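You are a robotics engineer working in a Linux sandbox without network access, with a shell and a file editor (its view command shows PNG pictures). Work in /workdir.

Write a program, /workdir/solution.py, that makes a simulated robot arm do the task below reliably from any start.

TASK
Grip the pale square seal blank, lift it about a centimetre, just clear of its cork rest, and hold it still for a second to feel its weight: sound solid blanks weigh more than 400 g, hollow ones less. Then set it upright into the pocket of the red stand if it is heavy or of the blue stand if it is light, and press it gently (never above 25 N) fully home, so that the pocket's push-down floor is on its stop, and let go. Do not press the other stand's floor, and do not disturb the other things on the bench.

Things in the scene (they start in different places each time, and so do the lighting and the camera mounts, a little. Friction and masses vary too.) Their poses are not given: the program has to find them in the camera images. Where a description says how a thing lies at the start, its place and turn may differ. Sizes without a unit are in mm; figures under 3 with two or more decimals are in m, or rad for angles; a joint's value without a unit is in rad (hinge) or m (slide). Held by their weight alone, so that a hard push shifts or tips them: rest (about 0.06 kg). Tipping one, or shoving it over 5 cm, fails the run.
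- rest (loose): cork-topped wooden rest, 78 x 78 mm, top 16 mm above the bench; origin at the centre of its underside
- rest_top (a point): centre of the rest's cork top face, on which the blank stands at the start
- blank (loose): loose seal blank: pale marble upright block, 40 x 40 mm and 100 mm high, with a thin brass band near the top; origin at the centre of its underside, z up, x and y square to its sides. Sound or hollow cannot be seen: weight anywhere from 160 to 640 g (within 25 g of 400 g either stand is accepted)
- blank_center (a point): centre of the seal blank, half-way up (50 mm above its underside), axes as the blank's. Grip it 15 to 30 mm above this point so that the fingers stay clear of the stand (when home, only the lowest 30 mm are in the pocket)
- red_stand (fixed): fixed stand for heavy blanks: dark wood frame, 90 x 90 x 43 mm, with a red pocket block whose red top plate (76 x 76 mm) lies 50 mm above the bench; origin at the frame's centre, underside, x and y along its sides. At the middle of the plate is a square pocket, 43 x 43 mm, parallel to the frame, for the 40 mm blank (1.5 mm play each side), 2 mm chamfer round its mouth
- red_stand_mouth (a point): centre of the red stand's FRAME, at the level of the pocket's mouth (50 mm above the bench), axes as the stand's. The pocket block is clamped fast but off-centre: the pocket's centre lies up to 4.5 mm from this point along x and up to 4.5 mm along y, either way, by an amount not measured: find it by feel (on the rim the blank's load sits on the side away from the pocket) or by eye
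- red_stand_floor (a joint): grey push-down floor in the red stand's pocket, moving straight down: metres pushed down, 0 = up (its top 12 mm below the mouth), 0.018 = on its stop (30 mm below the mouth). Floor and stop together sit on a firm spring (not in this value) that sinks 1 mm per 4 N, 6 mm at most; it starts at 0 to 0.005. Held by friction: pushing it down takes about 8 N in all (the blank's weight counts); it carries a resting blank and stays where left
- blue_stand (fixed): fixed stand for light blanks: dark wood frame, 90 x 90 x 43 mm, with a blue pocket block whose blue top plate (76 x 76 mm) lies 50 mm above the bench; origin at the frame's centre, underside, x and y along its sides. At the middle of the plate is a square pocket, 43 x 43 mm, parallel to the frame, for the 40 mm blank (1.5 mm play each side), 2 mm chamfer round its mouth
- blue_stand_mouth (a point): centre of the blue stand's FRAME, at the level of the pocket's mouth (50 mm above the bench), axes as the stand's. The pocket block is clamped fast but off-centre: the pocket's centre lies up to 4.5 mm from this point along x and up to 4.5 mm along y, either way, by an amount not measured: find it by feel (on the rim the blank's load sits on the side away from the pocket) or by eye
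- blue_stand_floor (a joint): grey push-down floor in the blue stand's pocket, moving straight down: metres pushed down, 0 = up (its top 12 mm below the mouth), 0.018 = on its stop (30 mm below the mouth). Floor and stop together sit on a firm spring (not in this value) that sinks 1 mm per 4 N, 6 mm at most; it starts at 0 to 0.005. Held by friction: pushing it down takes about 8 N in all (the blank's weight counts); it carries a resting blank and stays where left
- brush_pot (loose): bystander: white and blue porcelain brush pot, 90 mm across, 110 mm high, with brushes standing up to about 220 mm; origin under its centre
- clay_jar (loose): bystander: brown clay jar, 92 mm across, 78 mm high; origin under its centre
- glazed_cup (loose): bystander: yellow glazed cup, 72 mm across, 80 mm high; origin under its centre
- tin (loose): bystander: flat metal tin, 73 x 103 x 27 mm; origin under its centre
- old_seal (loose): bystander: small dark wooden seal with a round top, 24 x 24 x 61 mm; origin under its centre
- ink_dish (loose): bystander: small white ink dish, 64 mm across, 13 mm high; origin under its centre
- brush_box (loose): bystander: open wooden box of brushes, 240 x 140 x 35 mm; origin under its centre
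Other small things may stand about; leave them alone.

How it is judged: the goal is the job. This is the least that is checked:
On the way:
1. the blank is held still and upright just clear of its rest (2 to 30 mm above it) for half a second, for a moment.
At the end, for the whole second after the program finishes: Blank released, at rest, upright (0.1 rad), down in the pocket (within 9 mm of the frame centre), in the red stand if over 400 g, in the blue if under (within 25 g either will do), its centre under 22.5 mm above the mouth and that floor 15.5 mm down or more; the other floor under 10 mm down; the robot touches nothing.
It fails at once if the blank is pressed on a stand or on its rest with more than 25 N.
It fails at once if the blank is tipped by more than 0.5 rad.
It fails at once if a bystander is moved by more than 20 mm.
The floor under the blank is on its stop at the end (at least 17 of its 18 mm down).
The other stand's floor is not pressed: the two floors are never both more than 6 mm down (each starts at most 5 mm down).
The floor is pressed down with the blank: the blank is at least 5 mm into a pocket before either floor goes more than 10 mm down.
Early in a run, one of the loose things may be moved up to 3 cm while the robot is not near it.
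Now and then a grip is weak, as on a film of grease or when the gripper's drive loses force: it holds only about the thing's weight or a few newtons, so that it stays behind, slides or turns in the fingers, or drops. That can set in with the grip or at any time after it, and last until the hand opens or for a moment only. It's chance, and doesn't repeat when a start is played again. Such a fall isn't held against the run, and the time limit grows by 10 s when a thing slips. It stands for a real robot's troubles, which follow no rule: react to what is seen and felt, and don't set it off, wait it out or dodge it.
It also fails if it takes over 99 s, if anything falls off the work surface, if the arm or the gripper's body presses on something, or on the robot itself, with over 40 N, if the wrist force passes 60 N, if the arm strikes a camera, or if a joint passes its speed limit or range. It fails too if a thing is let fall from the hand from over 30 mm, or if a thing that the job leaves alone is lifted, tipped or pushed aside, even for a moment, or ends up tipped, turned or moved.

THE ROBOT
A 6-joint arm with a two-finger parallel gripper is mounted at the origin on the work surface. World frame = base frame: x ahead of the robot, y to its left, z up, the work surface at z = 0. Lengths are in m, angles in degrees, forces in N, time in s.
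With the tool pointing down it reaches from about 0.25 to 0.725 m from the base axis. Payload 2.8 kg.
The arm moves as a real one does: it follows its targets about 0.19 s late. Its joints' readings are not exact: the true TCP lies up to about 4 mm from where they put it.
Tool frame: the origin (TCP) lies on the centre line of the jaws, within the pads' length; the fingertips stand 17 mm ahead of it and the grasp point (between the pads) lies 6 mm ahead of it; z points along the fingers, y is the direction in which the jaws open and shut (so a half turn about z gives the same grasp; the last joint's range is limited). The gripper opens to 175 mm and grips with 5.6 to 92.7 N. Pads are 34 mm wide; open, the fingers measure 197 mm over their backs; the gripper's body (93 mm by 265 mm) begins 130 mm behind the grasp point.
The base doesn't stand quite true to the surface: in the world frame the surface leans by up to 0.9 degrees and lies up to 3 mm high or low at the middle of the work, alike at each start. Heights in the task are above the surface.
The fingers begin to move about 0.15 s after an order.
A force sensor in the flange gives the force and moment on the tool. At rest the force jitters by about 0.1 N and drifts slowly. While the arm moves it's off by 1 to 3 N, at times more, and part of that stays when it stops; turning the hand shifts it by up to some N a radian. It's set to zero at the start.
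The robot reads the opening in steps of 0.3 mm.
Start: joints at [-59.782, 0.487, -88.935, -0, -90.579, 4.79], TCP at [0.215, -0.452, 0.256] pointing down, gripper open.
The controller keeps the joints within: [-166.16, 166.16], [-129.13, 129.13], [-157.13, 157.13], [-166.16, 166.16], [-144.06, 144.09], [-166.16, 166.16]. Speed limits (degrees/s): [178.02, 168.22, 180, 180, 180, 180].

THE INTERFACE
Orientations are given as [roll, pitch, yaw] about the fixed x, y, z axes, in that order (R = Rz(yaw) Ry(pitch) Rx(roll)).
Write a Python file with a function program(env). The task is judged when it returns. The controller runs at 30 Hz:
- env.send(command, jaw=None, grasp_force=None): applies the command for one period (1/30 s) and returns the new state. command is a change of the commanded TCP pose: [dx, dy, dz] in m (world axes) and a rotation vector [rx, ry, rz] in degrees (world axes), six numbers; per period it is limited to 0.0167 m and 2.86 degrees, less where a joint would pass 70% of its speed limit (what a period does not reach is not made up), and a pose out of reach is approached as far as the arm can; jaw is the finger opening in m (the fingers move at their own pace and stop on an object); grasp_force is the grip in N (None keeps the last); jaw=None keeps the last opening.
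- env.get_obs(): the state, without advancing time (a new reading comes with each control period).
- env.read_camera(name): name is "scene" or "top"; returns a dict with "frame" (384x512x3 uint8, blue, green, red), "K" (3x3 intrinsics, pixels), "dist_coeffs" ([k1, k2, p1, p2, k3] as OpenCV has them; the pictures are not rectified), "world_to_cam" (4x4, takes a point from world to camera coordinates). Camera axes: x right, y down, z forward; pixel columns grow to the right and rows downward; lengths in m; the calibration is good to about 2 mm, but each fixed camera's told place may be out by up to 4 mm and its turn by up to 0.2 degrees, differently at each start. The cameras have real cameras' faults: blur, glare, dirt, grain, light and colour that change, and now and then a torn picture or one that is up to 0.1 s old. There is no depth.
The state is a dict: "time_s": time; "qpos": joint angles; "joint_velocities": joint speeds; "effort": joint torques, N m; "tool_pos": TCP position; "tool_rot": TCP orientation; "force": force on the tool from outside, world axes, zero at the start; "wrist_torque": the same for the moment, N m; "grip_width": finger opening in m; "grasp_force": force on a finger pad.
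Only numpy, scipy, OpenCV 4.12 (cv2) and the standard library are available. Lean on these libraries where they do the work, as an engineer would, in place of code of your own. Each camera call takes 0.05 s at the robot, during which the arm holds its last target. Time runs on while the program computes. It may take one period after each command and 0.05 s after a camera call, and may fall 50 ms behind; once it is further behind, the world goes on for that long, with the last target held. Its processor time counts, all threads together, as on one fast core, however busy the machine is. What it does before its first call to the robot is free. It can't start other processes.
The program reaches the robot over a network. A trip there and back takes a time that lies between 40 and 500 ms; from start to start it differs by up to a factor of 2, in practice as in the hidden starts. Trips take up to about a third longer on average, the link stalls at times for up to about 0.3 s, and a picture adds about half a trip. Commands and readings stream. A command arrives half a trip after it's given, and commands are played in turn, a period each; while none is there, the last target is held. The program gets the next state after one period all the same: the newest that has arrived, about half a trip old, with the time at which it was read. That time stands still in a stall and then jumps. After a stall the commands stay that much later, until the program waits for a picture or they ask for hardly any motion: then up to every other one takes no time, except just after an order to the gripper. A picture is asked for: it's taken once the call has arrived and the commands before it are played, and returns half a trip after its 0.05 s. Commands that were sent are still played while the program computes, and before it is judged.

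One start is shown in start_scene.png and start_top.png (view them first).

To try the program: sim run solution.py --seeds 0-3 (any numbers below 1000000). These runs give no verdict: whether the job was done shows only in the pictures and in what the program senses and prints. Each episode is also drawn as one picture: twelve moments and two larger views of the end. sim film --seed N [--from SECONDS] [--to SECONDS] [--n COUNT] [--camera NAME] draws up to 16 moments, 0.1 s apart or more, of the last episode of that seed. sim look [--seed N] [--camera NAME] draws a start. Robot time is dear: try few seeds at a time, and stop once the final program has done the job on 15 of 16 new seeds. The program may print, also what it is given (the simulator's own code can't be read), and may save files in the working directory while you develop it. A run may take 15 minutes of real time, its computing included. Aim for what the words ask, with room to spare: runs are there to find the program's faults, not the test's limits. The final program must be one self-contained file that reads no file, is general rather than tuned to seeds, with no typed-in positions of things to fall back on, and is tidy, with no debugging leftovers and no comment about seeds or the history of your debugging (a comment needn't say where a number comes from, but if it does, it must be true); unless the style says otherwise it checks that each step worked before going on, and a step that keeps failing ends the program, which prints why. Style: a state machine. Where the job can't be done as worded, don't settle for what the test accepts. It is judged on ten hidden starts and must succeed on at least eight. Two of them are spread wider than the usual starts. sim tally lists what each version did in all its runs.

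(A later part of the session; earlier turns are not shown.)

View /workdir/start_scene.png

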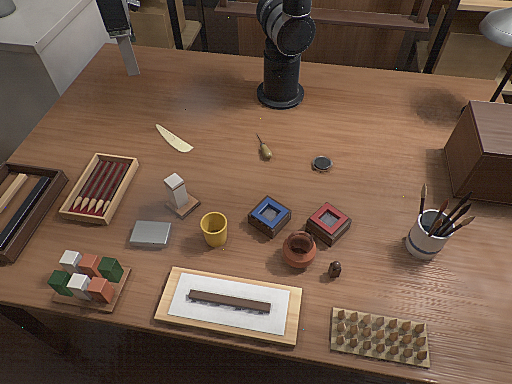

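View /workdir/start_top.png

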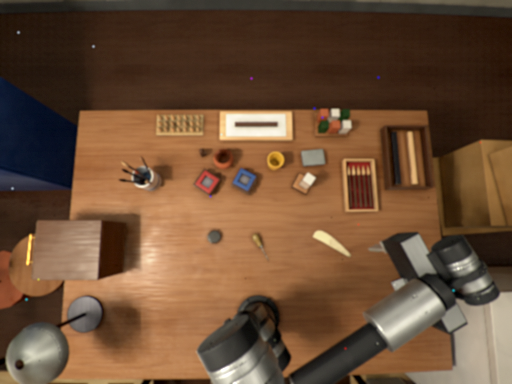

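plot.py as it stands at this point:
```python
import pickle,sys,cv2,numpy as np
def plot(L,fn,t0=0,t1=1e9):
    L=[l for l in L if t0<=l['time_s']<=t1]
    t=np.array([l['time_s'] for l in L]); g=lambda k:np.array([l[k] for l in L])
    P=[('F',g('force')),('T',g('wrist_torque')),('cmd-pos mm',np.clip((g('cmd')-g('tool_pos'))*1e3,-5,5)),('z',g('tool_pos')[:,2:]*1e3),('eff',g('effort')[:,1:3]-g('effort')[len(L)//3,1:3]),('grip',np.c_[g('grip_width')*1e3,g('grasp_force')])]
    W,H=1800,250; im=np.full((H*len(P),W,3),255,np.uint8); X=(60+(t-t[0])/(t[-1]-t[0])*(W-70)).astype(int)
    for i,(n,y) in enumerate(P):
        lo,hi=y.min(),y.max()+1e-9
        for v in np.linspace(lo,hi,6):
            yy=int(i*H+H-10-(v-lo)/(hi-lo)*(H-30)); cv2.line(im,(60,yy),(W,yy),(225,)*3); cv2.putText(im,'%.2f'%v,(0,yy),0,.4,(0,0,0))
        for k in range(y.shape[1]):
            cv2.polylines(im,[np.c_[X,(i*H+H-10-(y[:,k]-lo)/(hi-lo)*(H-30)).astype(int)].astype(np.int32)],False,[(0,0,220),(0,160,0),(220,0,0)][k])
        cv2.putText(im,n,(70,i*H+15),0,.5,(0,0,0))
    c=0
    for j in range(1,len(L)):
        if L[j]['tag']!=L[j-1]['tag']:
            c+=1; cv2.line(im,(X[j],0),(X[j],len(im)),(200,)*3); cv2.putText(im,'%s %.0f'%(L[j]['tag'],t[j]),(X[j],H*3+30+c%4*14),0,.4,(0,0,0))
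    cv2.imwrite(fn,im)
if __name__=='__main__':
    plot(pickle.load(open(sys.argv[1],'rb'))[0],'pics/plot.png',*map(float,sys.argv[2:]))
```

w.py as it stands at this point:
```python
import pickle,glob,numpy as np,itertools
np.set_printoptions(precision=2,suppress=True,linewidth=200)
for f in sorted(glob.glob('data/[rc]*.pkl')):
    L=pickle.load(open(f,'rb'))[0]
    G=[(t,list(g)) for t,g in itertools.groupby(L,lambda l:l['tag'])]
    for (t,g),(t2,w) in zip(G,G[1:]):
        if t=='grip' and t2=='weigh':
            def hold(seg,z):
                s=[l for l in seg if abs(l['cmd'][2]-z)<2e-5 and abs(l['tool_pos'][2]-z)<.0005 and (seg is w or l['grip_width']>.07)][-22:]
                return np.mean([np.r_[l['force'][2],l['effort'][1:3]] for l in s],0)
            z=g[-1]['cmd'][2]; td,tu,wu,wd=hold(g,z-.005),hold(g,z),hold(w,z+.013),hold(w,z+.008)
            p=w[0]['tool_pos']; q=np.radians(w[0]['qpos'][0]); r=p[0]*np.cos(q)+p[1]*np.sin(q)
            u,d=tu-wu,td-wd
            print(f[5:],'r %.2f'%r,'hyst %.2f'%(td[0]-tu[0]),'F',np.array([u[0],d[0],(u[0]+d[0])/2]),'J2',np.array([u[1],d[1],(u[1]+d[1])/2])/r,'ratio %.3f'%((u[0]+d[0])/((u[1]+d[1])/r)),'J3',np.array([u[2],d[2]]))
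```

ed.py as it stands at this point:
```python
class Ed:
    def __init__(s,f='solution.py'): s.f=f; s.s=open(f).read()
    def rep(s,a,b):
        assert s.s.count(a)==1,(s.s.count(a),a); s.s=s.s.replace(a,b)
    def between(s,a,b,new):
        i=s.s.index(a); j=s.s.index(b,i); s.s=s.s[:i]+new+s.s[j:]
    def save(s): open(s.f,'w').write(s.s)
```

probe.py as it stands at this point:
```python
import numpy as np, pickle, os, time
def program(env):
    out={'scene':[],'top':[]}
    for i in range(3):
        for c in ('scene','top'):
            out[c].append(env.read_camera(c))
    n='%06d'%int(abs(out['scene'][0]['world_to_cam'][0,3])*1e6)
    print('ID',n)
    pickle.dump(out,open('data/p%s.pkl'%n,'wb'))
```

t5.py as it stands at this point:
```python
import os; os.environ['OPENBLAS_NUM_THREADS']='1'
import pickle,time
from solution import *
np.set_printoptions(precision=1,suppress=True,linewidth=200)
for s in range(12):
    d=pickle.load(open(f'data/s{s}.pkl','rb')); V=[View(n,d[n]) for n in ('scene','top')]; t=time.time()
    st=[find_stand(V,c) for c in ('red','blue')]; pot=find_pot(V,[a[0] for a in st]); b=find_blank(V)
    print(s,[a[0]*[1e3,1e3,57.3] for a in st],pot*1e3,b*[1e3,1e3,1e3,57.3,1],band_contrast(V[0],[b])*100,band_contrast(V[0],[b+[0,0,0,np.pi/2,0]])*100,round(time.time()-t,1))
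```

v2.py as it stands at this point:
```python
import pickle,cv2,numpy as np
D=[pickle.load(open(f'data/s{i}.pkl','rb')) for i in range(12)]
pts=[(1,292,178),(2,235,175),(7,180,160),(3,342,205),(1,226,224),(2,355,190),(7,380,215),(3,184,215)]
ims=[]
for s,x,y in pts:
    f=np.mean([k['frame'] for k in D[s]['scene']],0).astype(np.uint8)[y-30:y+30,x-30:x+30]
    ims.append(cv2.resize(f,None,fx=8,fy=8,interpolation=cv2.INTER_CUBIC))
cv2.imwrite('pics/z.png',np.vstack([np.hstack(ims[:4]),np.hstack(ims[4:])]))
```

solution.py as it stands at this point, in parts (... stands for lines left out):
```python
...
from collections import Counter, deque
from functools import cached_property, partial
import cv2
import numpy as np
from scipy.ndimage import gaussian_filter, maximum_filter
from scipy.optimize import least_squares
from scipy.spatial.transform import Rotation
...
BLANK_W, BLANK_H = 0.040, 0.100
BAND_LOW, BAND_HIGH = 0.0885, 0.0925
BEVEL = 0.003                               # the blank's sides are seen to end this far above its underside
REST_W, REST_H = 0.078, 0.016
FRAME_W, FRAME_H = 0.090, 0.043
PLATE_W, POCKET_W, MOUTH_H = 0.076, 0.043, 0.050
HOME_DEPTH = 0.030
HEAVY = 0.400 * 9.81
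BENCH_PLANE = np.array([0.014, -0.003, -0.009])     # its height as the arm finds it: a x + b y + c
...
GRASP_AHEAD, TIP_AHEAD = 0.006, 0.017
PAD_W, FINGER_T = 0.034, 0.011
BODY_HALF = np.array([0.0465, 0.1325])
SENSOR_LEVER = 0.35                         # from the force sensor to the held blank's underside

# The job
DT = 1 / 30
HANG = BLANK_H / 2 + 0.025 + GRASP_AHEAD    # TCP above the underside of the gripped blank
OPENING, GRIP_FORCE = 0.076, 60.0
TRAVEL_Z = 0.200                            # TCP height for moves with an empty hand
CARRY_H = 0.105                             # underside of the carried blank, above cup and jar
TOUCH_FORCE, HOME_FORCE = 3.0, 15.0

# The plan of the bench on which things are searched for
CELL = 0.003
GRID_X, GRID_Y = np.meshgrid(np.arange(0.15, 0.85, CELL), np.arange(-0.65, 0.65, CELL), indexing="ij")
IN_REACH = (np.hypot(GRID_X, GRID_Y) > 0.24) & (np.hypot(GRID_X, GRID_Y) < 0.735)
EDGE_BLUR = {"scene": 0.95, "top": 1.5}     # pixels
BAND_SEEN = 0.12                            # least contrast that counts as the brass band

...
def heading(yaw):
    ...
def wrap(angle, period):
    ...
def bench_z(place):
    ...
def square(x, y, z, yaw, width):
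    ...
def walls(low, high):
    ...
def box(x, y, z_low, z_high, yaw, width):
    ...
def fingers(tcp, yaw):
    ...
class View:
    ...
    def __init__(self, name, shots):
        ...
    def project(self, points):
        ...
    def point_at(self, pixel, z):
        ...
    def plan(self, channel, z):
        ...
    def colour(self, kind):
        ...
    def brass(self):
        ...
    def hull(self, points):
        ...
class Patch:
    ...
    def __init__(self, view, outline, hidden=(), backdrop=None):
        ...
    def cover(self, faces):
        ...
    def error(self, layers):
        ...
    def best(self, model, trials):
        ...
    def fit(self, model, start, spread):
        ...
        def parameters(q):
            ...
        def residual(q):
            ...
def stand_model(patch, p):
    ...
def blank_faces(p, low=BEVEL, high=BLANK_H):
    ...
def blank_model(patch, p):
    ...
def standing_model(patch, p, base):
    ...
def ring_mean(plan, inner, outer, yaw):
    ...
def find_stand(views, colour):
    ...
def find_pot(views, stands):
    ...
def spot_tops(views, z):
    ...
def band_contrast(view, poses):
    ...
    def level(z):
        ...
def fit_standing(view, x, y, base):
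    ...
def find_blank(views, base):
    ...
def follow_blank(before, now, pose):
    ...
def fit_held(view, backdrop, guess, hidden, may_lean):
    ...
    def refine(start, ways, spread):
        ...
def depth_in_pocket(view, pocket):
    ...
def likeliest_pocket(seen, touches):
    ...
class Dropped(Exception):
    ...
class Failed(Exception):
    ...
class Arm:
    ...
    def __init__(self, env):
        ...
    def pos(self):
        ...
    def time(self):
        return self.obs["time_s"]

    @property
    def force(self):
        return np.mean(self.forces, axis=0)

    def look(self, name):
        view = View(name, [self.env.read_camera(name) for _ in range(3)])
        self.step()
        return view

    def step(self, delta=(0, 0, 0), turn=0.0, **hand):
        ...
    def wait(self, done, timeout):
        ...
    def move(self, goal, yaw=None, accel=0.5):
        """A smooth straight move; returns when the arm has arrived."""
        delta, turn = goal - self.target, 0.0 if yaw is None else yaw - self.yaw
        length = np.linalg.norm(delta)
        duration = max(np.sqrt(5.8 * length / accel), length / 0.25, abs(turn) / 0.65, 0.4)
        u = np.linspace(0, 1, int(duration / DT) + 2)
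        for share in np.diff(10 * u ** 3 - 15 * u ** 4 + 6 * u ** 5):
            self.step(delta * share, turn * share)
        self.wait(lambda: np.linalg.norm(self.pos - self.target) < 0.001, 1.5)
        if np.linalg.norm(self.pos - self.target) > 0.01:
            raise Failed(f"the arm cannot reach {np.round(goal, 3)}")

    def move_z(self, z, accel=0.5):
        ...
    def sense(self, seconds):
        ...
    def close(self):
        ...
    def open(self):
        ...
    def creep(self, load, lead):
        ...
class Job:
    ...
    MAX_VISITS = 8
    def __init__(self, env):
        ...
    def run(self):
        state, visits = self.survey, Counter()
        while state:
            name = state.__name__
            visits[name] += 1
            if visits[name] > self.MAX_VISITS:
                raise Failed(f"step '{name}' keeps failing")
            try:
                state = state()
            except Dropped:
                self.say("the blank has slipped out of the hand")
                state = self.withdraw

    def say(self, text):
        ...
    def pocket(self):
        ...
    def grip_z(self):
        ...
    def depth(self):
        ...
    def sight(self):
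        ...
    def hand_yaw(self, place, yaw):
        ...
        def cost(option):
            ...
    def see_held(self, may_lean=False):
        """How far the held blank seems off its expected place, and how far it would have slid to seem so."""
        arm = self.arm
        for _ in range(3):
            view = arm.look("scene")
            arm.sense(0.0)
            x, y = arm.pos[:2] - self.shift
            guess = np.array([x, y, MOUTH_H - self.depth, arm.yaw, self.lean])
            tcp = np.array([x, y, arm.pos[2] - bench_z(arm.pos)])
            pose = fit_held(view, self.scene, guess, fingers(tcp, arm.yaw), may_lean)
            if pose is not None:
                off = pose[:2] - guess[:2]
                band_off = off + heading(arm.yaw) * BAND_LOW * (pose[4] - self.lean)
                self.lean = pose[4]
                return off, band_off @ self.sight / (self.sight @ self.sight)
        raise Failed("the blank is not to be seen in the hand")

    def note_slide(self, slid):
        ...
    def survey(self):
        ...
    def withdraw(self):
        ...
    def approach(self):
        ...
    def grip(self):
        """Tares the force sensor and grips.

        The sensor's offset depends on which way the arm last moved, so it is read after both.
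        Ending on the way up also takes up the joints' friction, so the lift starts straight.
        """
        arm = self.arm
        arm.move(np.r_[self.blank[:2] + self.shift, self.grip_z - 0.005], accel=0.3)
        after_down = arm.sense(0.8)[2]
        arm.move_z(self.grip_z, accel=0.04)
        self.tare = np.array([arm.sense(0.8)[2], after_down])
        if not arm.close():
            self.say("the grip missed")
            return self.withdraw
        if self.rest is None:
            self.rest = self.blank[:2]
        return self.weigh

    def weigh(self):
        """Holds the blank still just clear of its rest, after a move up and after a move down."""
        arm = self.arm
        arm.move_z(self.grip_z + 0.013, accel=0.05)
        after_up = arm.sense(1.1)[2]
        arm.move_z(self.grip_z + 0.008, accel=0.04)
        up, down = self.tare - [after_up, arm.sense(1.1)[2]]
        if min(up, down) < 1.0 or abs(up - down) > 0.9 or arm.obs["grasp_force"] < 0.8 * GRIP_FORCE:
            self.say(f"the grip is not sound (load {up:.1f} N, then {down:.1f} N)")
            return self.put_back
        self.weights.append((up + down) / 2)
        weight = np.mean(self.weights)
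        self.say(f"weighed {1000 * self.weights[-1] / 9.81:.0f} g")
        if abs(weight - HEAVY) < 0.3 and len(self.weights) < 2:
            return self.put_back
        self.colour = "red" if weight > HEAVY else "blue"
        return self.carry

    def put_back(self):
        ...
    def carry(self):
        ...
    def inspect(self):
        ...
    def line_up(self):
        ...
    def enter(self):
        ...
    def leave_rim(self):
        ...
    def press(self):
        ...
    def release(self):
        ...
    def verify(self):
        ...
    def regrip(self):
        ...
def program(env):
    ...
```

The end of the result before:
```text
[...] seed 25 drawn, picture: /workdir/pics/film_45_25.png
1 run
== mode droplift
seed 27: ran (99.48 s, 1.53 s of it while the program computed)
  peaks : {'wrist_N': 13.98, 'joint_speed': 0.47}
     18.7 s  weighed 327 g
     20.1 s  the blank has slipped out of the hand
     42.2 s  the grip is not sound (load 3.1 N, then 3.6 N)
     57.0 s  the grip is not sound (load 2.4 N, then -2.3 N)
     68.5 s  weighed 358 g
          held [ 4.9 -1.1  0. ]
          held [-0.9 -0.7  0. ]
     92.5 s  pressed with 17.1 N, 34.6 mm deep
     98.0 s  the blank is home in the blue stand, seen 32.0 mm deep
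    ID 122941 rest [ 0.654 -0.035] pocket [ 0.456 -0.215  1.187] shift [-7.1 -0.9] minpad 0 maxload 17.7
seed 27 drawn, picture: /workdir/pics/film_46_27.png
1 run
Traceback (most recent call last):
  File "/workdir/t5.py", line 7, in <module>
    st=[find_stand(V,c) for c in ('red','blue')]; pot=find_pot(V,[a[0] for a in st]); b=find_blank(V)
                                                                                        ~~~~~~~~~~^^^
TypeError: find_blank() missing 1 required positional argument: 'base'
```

```bash
cd /workdir; python3 plot.py data/r122941.pkl 16 70; sim film --seed 25 --from 38.4 --to 40.6 --n 12; sim film --seed 27 --from 19 --to 44 --n 16; python3 w.py 2>/dev/null | grep -E "107899|132729|122941"
```

View /workdir/pics/plot.png

View /workdir/pics/film_45_25.png

```text
picture: /workdir/pics/part_1_25.png
picture: /workdir/pics/part_2_27.png
r107899.pkl r 0.53 hyst 0.10 F [3.59 3.59 3.59] J2 [2.93 2.63 2.78] ratio 1.291 J3 [-1.66 10.14]
r107899.pkl r 0.53 hyst 0.26 F [3.48 3.2  3.34] J2 [2.93 2.18 2.56] ratio 1.307 J3 [-1.66 -1.59]
r122941.pkl r 0.65 hyst 0.25 F [3.41 3.   3.21] J2 [2.98 2.79 2.89] ratio 1.111 J3 [-1.69 -1.62]
r122941.pkl r 0.65 hyst 0.55 F [2.97 3.61 3.29] J2 [2.99 2.8  2.89] ratio 1.137 J3 [-1.68 -1.61]
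r122941.pkl r 0.65 hyst 0.22 F [ 2.26 -2.38 -0.06] J2 [ 2.09 -3.55 -0.73] ratio 0.082 J3 [-1.25  1.12]
r122941.pkl r 0.65 hyst 0.27 F [3.45 3.55 3.5 ] J2 [3.   3.09 3.04] ratio 1.149 J3 [-1.69 -1.62]
r132729.pkl r 0.51 hyst 0.44 F [4.09 4.21 4.15] J2 [3.76 3.51 3.63] ratio 1.141 J3 [-2.22 -2.12]
r132729.pkl r 0.51 hyst 0.25 F [4.14 3.91 4.02] J2 [3.76 3.14 3.45] ratio 1.165 J3 [-2.23 -2.12]
```

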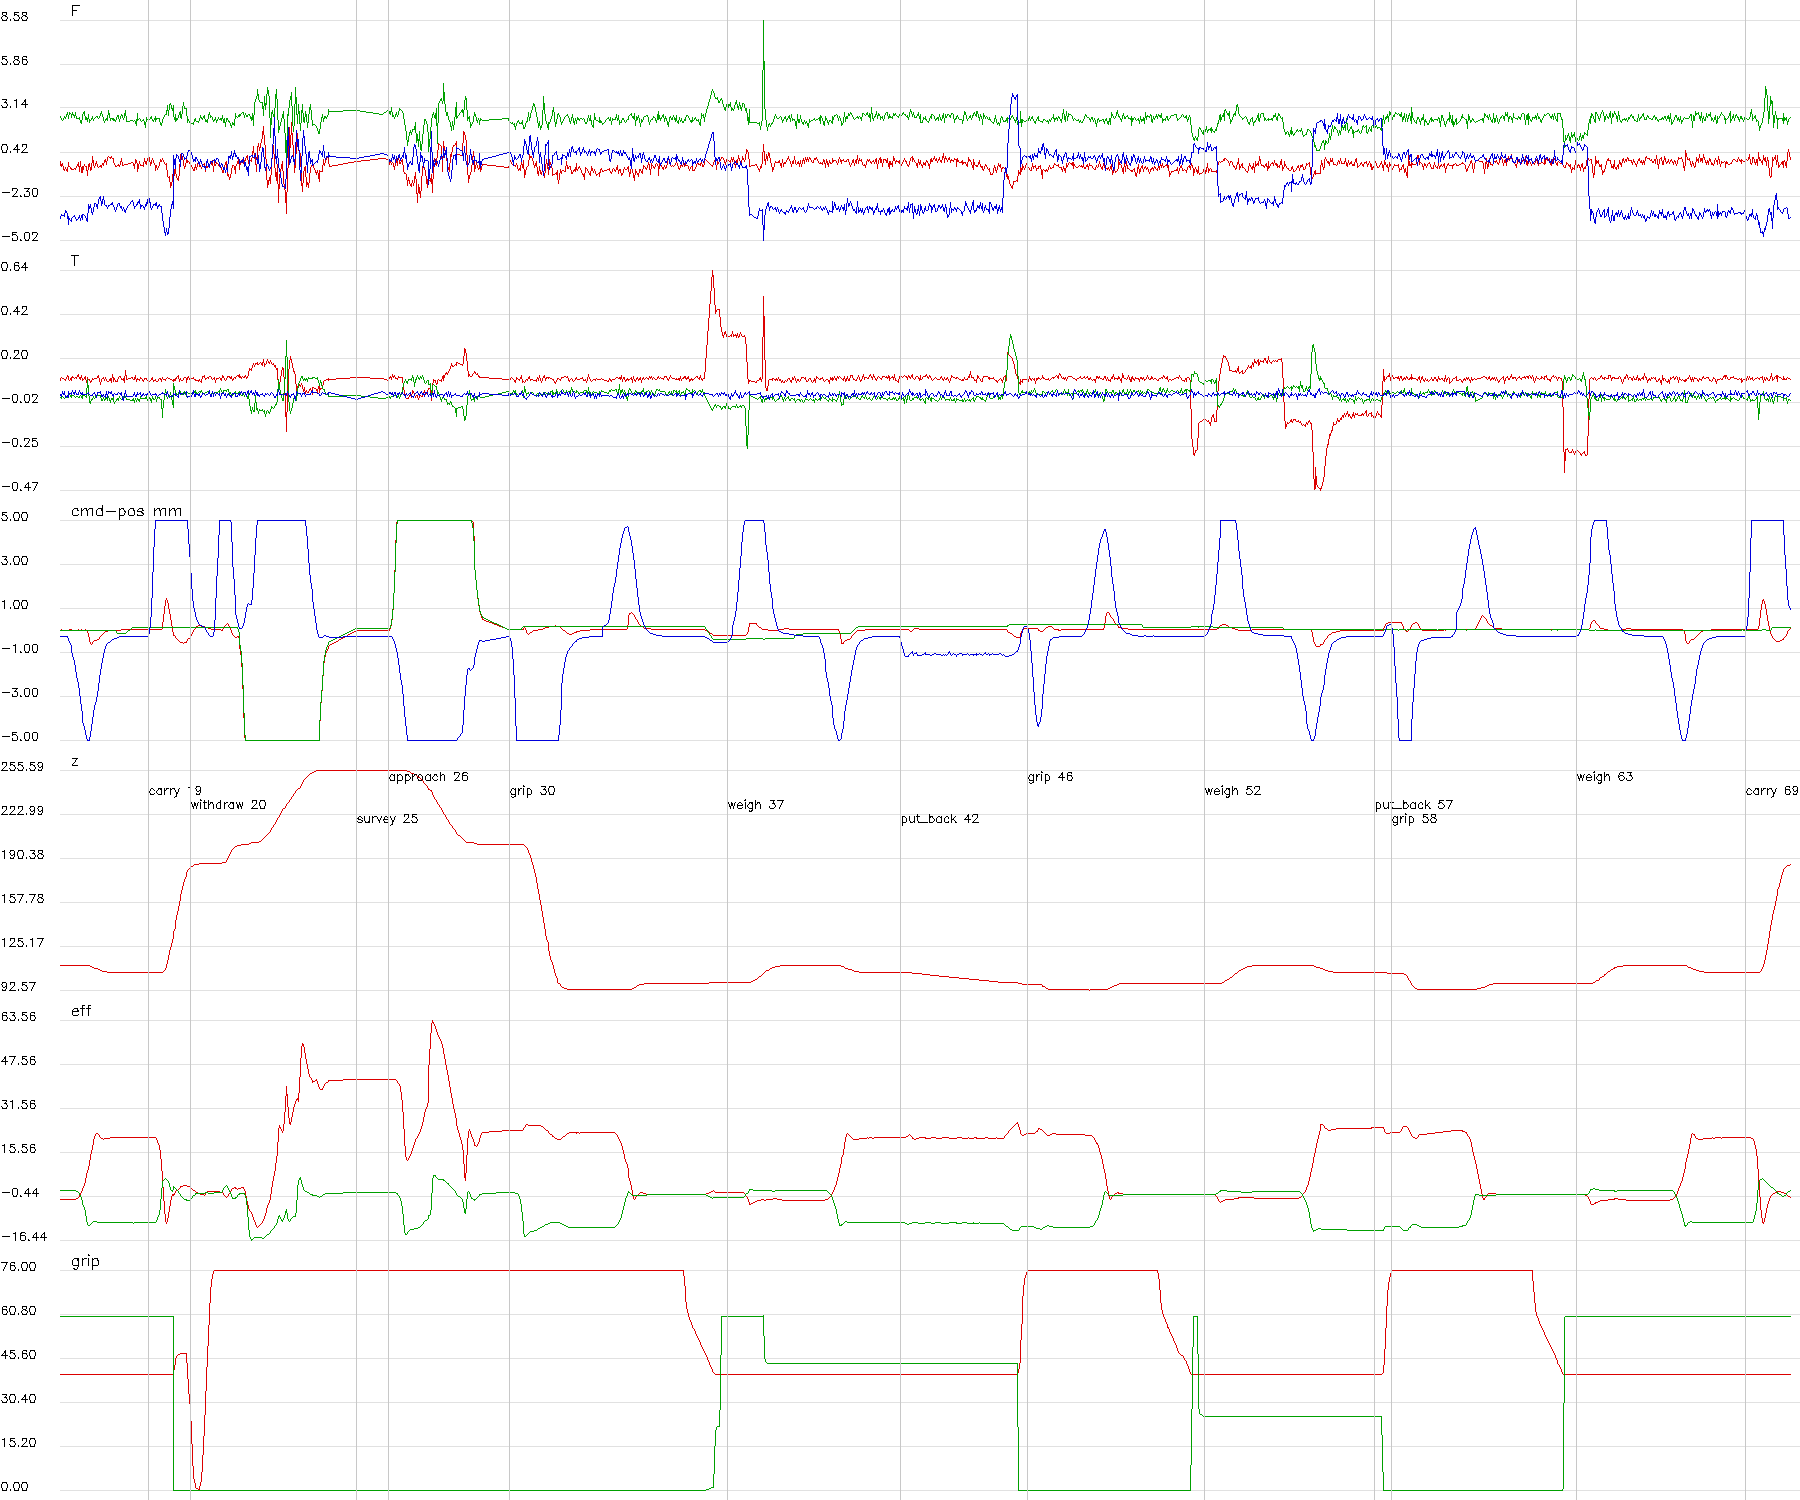

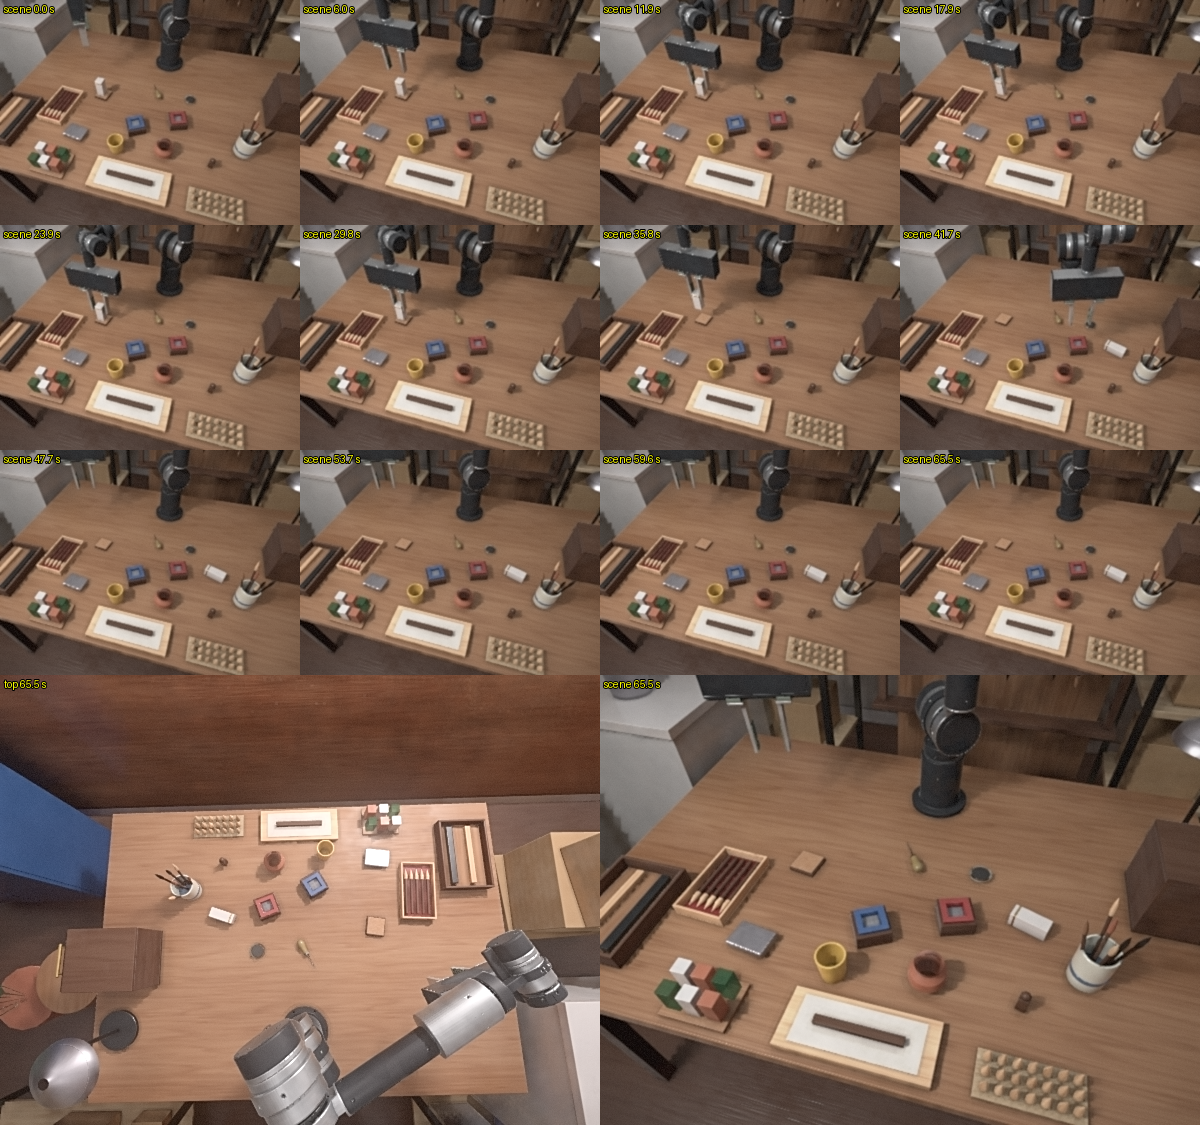

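```bash
cd /workdir; python3 - <<'E'
from ed import Ed
e=Ed()
e.rep('''        self.wait(lambda: np.linalg.norm(self.pos - self.target) < 0.001, 1.5)
        if np.linalg.norm(self.pos - self.target) > 0.01:
            raise Failed(f"the arm cannot reach {np.round(goal, 3)}")
''','''        arrived = self.wait(lambda: np.linalg.norm(self.pos - self.target) < 0.001, 2.0)
        if not arrived and length > 0.02:       # the controller has cut the move short
            self.target, self.yaw = self.pos, np.radians(self.obs["tool_rot"][2])
        if np.linalg.norm(self.pos - goal) > 0.02:
            raise Failed(f"the arm cannot reach {np.round(goal, 3)}")
''')
e.rep('''    def look(self, name):''','''    @property
    def firm(self):
        return self.obs["grasp_force"] > 0.85 * GRIP_FORCE

    def look(self, name):''')
e.rep('''        after_up = arm.sense(1.1)[2]
''','''        after_up = arm.sense(1.1)[2]
        if not arm.firm:
            self.say("the grip is weak")
            return self.put_back
''')
e.rep(''' or arm.obs["grasp_force"] < 0.8 * GRIP_FORCE:''',''' or not arm.firm:''')
e.rep("len(self.weights) < 2:","len(self.weights) < 2 and arm.time < LAST_REWEIGHING:")
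e.rep("TOUCH_FORCE, HOME_FORCE = 3.0, 15.0\n","TOUCH_FORCE, HOME_FORCE = 3.0, 15.0\nLAST_REWEIGHING, LAST_RECHECK = 30.0, 80.0  # later than these, a second opinion would overrun the time\n")
e.rep('''                raise Failed(f"step '{name}' keeps failing")
''','''                raise Failed(f"step '{name}' keeps failing")
            if self.pressed and self.arm.time > LAST_RECHECK and name not in ("release", "verify", "press"):
                raise Failed("the blank felt home, but there is no time left to confirm it by eye")
''')
e.rep('''        arm = self.arm
        if arm.force[2] - self.free[2] > HOME_FORCE - 2:''','''        arm = self.arm
        self.shift = arm.pos[:2] - self.pocket[:2]
        if arm.force[2] - self.free[2] > HOME_FORCE - 2:''')
e.save()
E
cp solution.py reach.py; cat >> reach.py <<'E'
def program(env):
    a=Arm(env)
    for p in ([.70,-.1,.2],[.715,-.1,.2],[.715,-.1,.15],[.68,.2,.2]):
        try: a.move(np.array(p),0.,accel=1.0)
        except Failed as f: print(f)
        print(p,a.pos,a.time,a.obs['qpos'].round())
E
sim run reach.py --seeds 2 | grep -v drawn
sim run probe.py --seeds 100-129 | grep -E "^seed.*ran|ID" | paste - - > ids2.txt; awk '{print $2,$NF}' ids2.txt | tr -d : | while read s id; do mv data/p$id.pkl data/s$s.pkl; done
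cat > t16.py <<'E'
import os; os.environ['OPENBLAS_NUM_THREADS']='1'
import pickle,solution,sys
from solution import *
from multiprocessing import Pool
np.set_printoptions(precision=1,suppress=True,linewidth=220)
def one(s):
    d=pickle.load(open(f'data/s{s}.pkl','rb')); V=[View(n,d[n]) for n in ('scene','top')]
    ex=[]; of=Patch.fit
    def f(q,*a): r=of(q,*a); ex.append(r[1]); return r
    Patch.fit=f
    st=[find_stand(V,c) for c in ('red','blue')]
    if any(a is None for a in st): print(s,'NO STAND',ex); Patch.fit=of; return np.zeros((220,380,3),np.uint8)
    pot=find_pot(V,[a[0] for a in st]); b=find_blank(V,REST_H); Patch.fit=of
    band=None if b is None else max(band_contrast(V[0],b+[0,0,0,t,0])[0] for t in (0,np.pi/2)).round(2)
    print(s,'expl',np.array(ex)*100,'band',band,'dTop',[(a[1]-a[0])*[1e3,1e3,57] for a in st],'cands',len(spot_tops(V,.116)),'empty',[depth_in_pocket(V[0],a[0]) for a in st],flush=True)
    im=d['scene'][0]['frame'].copy()
    for a,c in zip(st,((0,255,255),(255,255,0))): cv2.polylines(im,[np.int32(V[0].project(square(*a[0,:2],.05,a[0,2],.076))*16)],True,c,1,cv2.LINE_AA,4)
    if b is not None: cv2.polylines(im,[np.int32(V[0].project(blank_faces(b)[0])*16)],True,(0,255,0),1,cv2.LINE_AA,4)
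    cv2.circle(im,tuple(V[0].project([*pot,.11]).astype(int).tolist()),4,(255,0,255),-1)
    return im[90:310,100:480]
if __name__=='__main__':
    ims=Pool(4).map(one,range(100,130))
    cv2.imwrite('pics/z.png',np.vstack([np.hstack(ims[i:i+5]) for i in range(0,30,5)]))
E
python3 t16.py | sort | sed 's/array//g'
```

View /workdir/pics/z.png

```text
seed 2: ran (8.47 s)
  peaks (forces smoothed over 0.04 s; joint_speed as a share of its limit): {'wrist_N': 1.97, 'joint_speed': 0.26}
  printed:
    [0.7, -0.1, 0.2] [ 0.69983786 -0.10043199  0.20083649] 3.025 [ -5.  37. -51.   0. -92.  -5.]
    [0.715, -0.1, 0.2] [ 0.71435501 -0.10002283  0.1993509 ] 3.8583 [ -5.  40. -46.   0. -94.  -5.]
    [0.715, -0.1, 0.15] [ 0.71504202 -0.10004945  0.15067188] 4.925 [ -5.  40. -52.   0. -88.  -5.]
    [0.68, 0.2, 0.2] [0.68019931 0.19912212 0.2003304 ] 6.9667 [ 20.  37. -50.   0. -92.  20.]
1 run
100 expl [93.6 92.2 92.1 92.3 87.4] band 0.5 dTop [([-3.4, -7.8,  0.6]), ([-3.7, -6.9,  0.5])] cands 1 empty [None, None]
101 expl [94.1 84.3 94.  95.2 88. ] band 0.62 dTop [([-8.8, -0.8,  0.1]), ([-3.9, -1. ,  0.6])] cands 1 empty [None, None]
102 expl [89.4 94.  92.4 92.4 83.1] band 0.64 dTop [([ 1.9, -1.2, -1.5]), ([1.8, 1.1, 0.2])] cands 2 empty [np.float64(0.03950000000000003), None]
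103 expl [93.5 84.1 62.8 75.5 89.9] band 0.57 dTop [([-3.2,  9. , -0.4]), ([-3.3, -0.8, -1. ])] cands 1 empty [np.float64(0.036500000000000025), None]
104 expl [93.7 94.  63.8 80.1 87.4] band 0.49 dTop [([-7.3, -1.4,  1. ]), ([ 8.8, -0.7,  6.3])] cands 1 empty [None, None]
105 expl [95.4 95.2 91.2 92.7 87.3] band 0.5 dTop [([6.2, 7. , 1.1]), ([ 9.3,  9. , -0.6])] cands 1 empty [None, None]
106 expl [94.1 85.4 89.6 93.  84.7] band 0.6 dTop [([-2.6, -0.9, -0.4]), ([-2.9, -3.1,  1.5])] cands 1 empty [np.float64(0.034500000000000024), np.float64(0.010000000000000004)]
107 expl [91.  86.8 94.4 93.3 87.3] band 0.51 dTop [([-8.2, -3. ,  0.3]), ([-8.5, -6. , -0.1])] cands 1 empty [None, None]
108 expl [93.9 96.1 96.3 94.  95.5] band 0.49 dTop [([-1.5, -3. , -0.1]), ([-0.4, -3.7,  1.5])] cands 1 empty [None, None]
109 expl [93.6 90.9 94.1 95.3 90.2] band 0.5 dTop [([-4.7, -9. ,  0.7]), ([ -5.2, -10.6,   0.4])] cands 1 empty [np.float64(0.03950000000000003), None]
110 expl [90.6 84.7 57.2 73.2 71.4] band 0.59 dTop [([-16.6,  -1.7,   0.6]), ([-1.2,  5.7,  8.2])] cands 1 empty [np.float64(0.03950000000000003), None]
111 expl [93.5 78.  95.2 92.7 77.8] band 0.66 dTop [([-2.1, -6.2, -0.6]), ([-3. , -6.9,  0.6])] cands 1 empty [np.float64(0.03950000000000003), None]
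112 expl [91.4 73.2 96.1 96.4 95.6] band 0.47 dTop [([-7.4,  5.3,  0.9]), ([-8.2,  6.4, -0.5])] cands 2 empty [None, None]
113 expl [91.8 81.2 95.4 95.8 90.3] band 0.53 dTop [([ 2. , -1.4,  0. ]), ([ 2.1, -0.5, -0.6])] cands 1 empty [None, None]
114 expl [88.9 92.8 95.7 92.8 87.6] band 0.46 dTop [([-4.6, -9.6,  1. ]), ([ -4.7, -10.3,   0.6])] cands 2 empty [None, None]
115 expl [96.5 91.8 96.8 94.4 95.8] band 0.52 dTop [([-10.3,   4.5,  -1.6]), ([-8.2,  4.2,  1.2])] cands 1 empty [None, None]
116 expl [94.9 90.  95.7 93.8 87.8] band 0.48 dTop [([-2.8, -5.4,  0.4]), ([-5.5,  0.8, -0.3])] cands 1 empty [None, None]
117 expl [77.9 91.4 93.  93.3 86.7] band 0.54 dTop [([-2.5,  3.8,  0.1]), ([-4.3,  1.6, -1. ])] cands 1 empty [None, None]
118 expl [95.7 88.9 91.3 93.9 82.4] band 0.58 dTop [([-2.7,  1. , -1. ]), ([-3.7,  1.5,  0.5])] cands 1 empty [np.float64(0.03900000000000003), None]
119 expl [93.4 91.1 95.2 94.3 90.5] band 0.45 dTop [([0.5, 8.8, 1.3]), ([-0.9,  7.4, -0.3])] cands 1 empty [None, None]
120 NO STAND [np.float64(0.9571941106823619), np.float64(0.875713954329853), np.float64(0.4066053033559317)]
121 expl [67.8 87.8 95.1 95.6 95.8] band 0.45 dTop [([-10.8,  -9.3,   2. ]), ([ -6.6, -10.4,  -0.4])] cands 1 empty [None, np.float64(0.025000000000000015)]
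122 expl [92.6 92.2 93.9 91.  94. ] band 0.57 dTop [([-10.5,  -5. ,  -0.3]), ([-8.9, -2.5, -1.1])] cands 1 empty [None, None]
123 expl [88.9 90.2 96.7 92.  88.2] band 0.62 dTop [([-1.6,  1.8,  0.8]), ([1.6, 0.6, 1.1])] cands 2 empty [None, None]
124 expl [93.1 85.8 93.5 94.2 92.3] band 0.42 dTop [([ 7.2, -4.3, -2.4]), ([ 3.2, -7.6,  0. ])] cands 1 empty [np.float64(0.035500000000000025), None]
125 expl [92.1 88.2 95.5 92.6 83.2] band 0.59 dTop [([-6.3,  1.3,  0.9]), ([-2.6,  0.8,  0.7])] cands 1 empty [np.float64(0.03000000000000002), None]
126 expl [88.8 88.9 96.5 92.5 95. ] band 0.58 dTop [([-2.8, -8.6, -2.3]), ([-3.2, -7.8,  0.8])] cands 1 empty [None, None]
127 expl [91.8 90.  95.5 92.9 93.8] band 0.59 dTop [([-1. ,  0.8, -1. ]), ([-0.2, -0. ,  0.7])] cands 1 empty [None, np.float64(0.014500000000000008)]
128 expl [90.  92.8 94.4 95.8 82.5] band 0.34 dTop [([-2. , -3.4,  0.3]), ([-9.5, -3.4, -0.6])] cands 1 empty [np.float64(0.03950000000000003), None]
129 expl [92.8 88.7 93.3 90.3 81.9] band 0.53 dTop [([-2.3,  7. , -0.2]), ([-6.4,  2.1,  2. ])] cands 1 empty [None, None]
```

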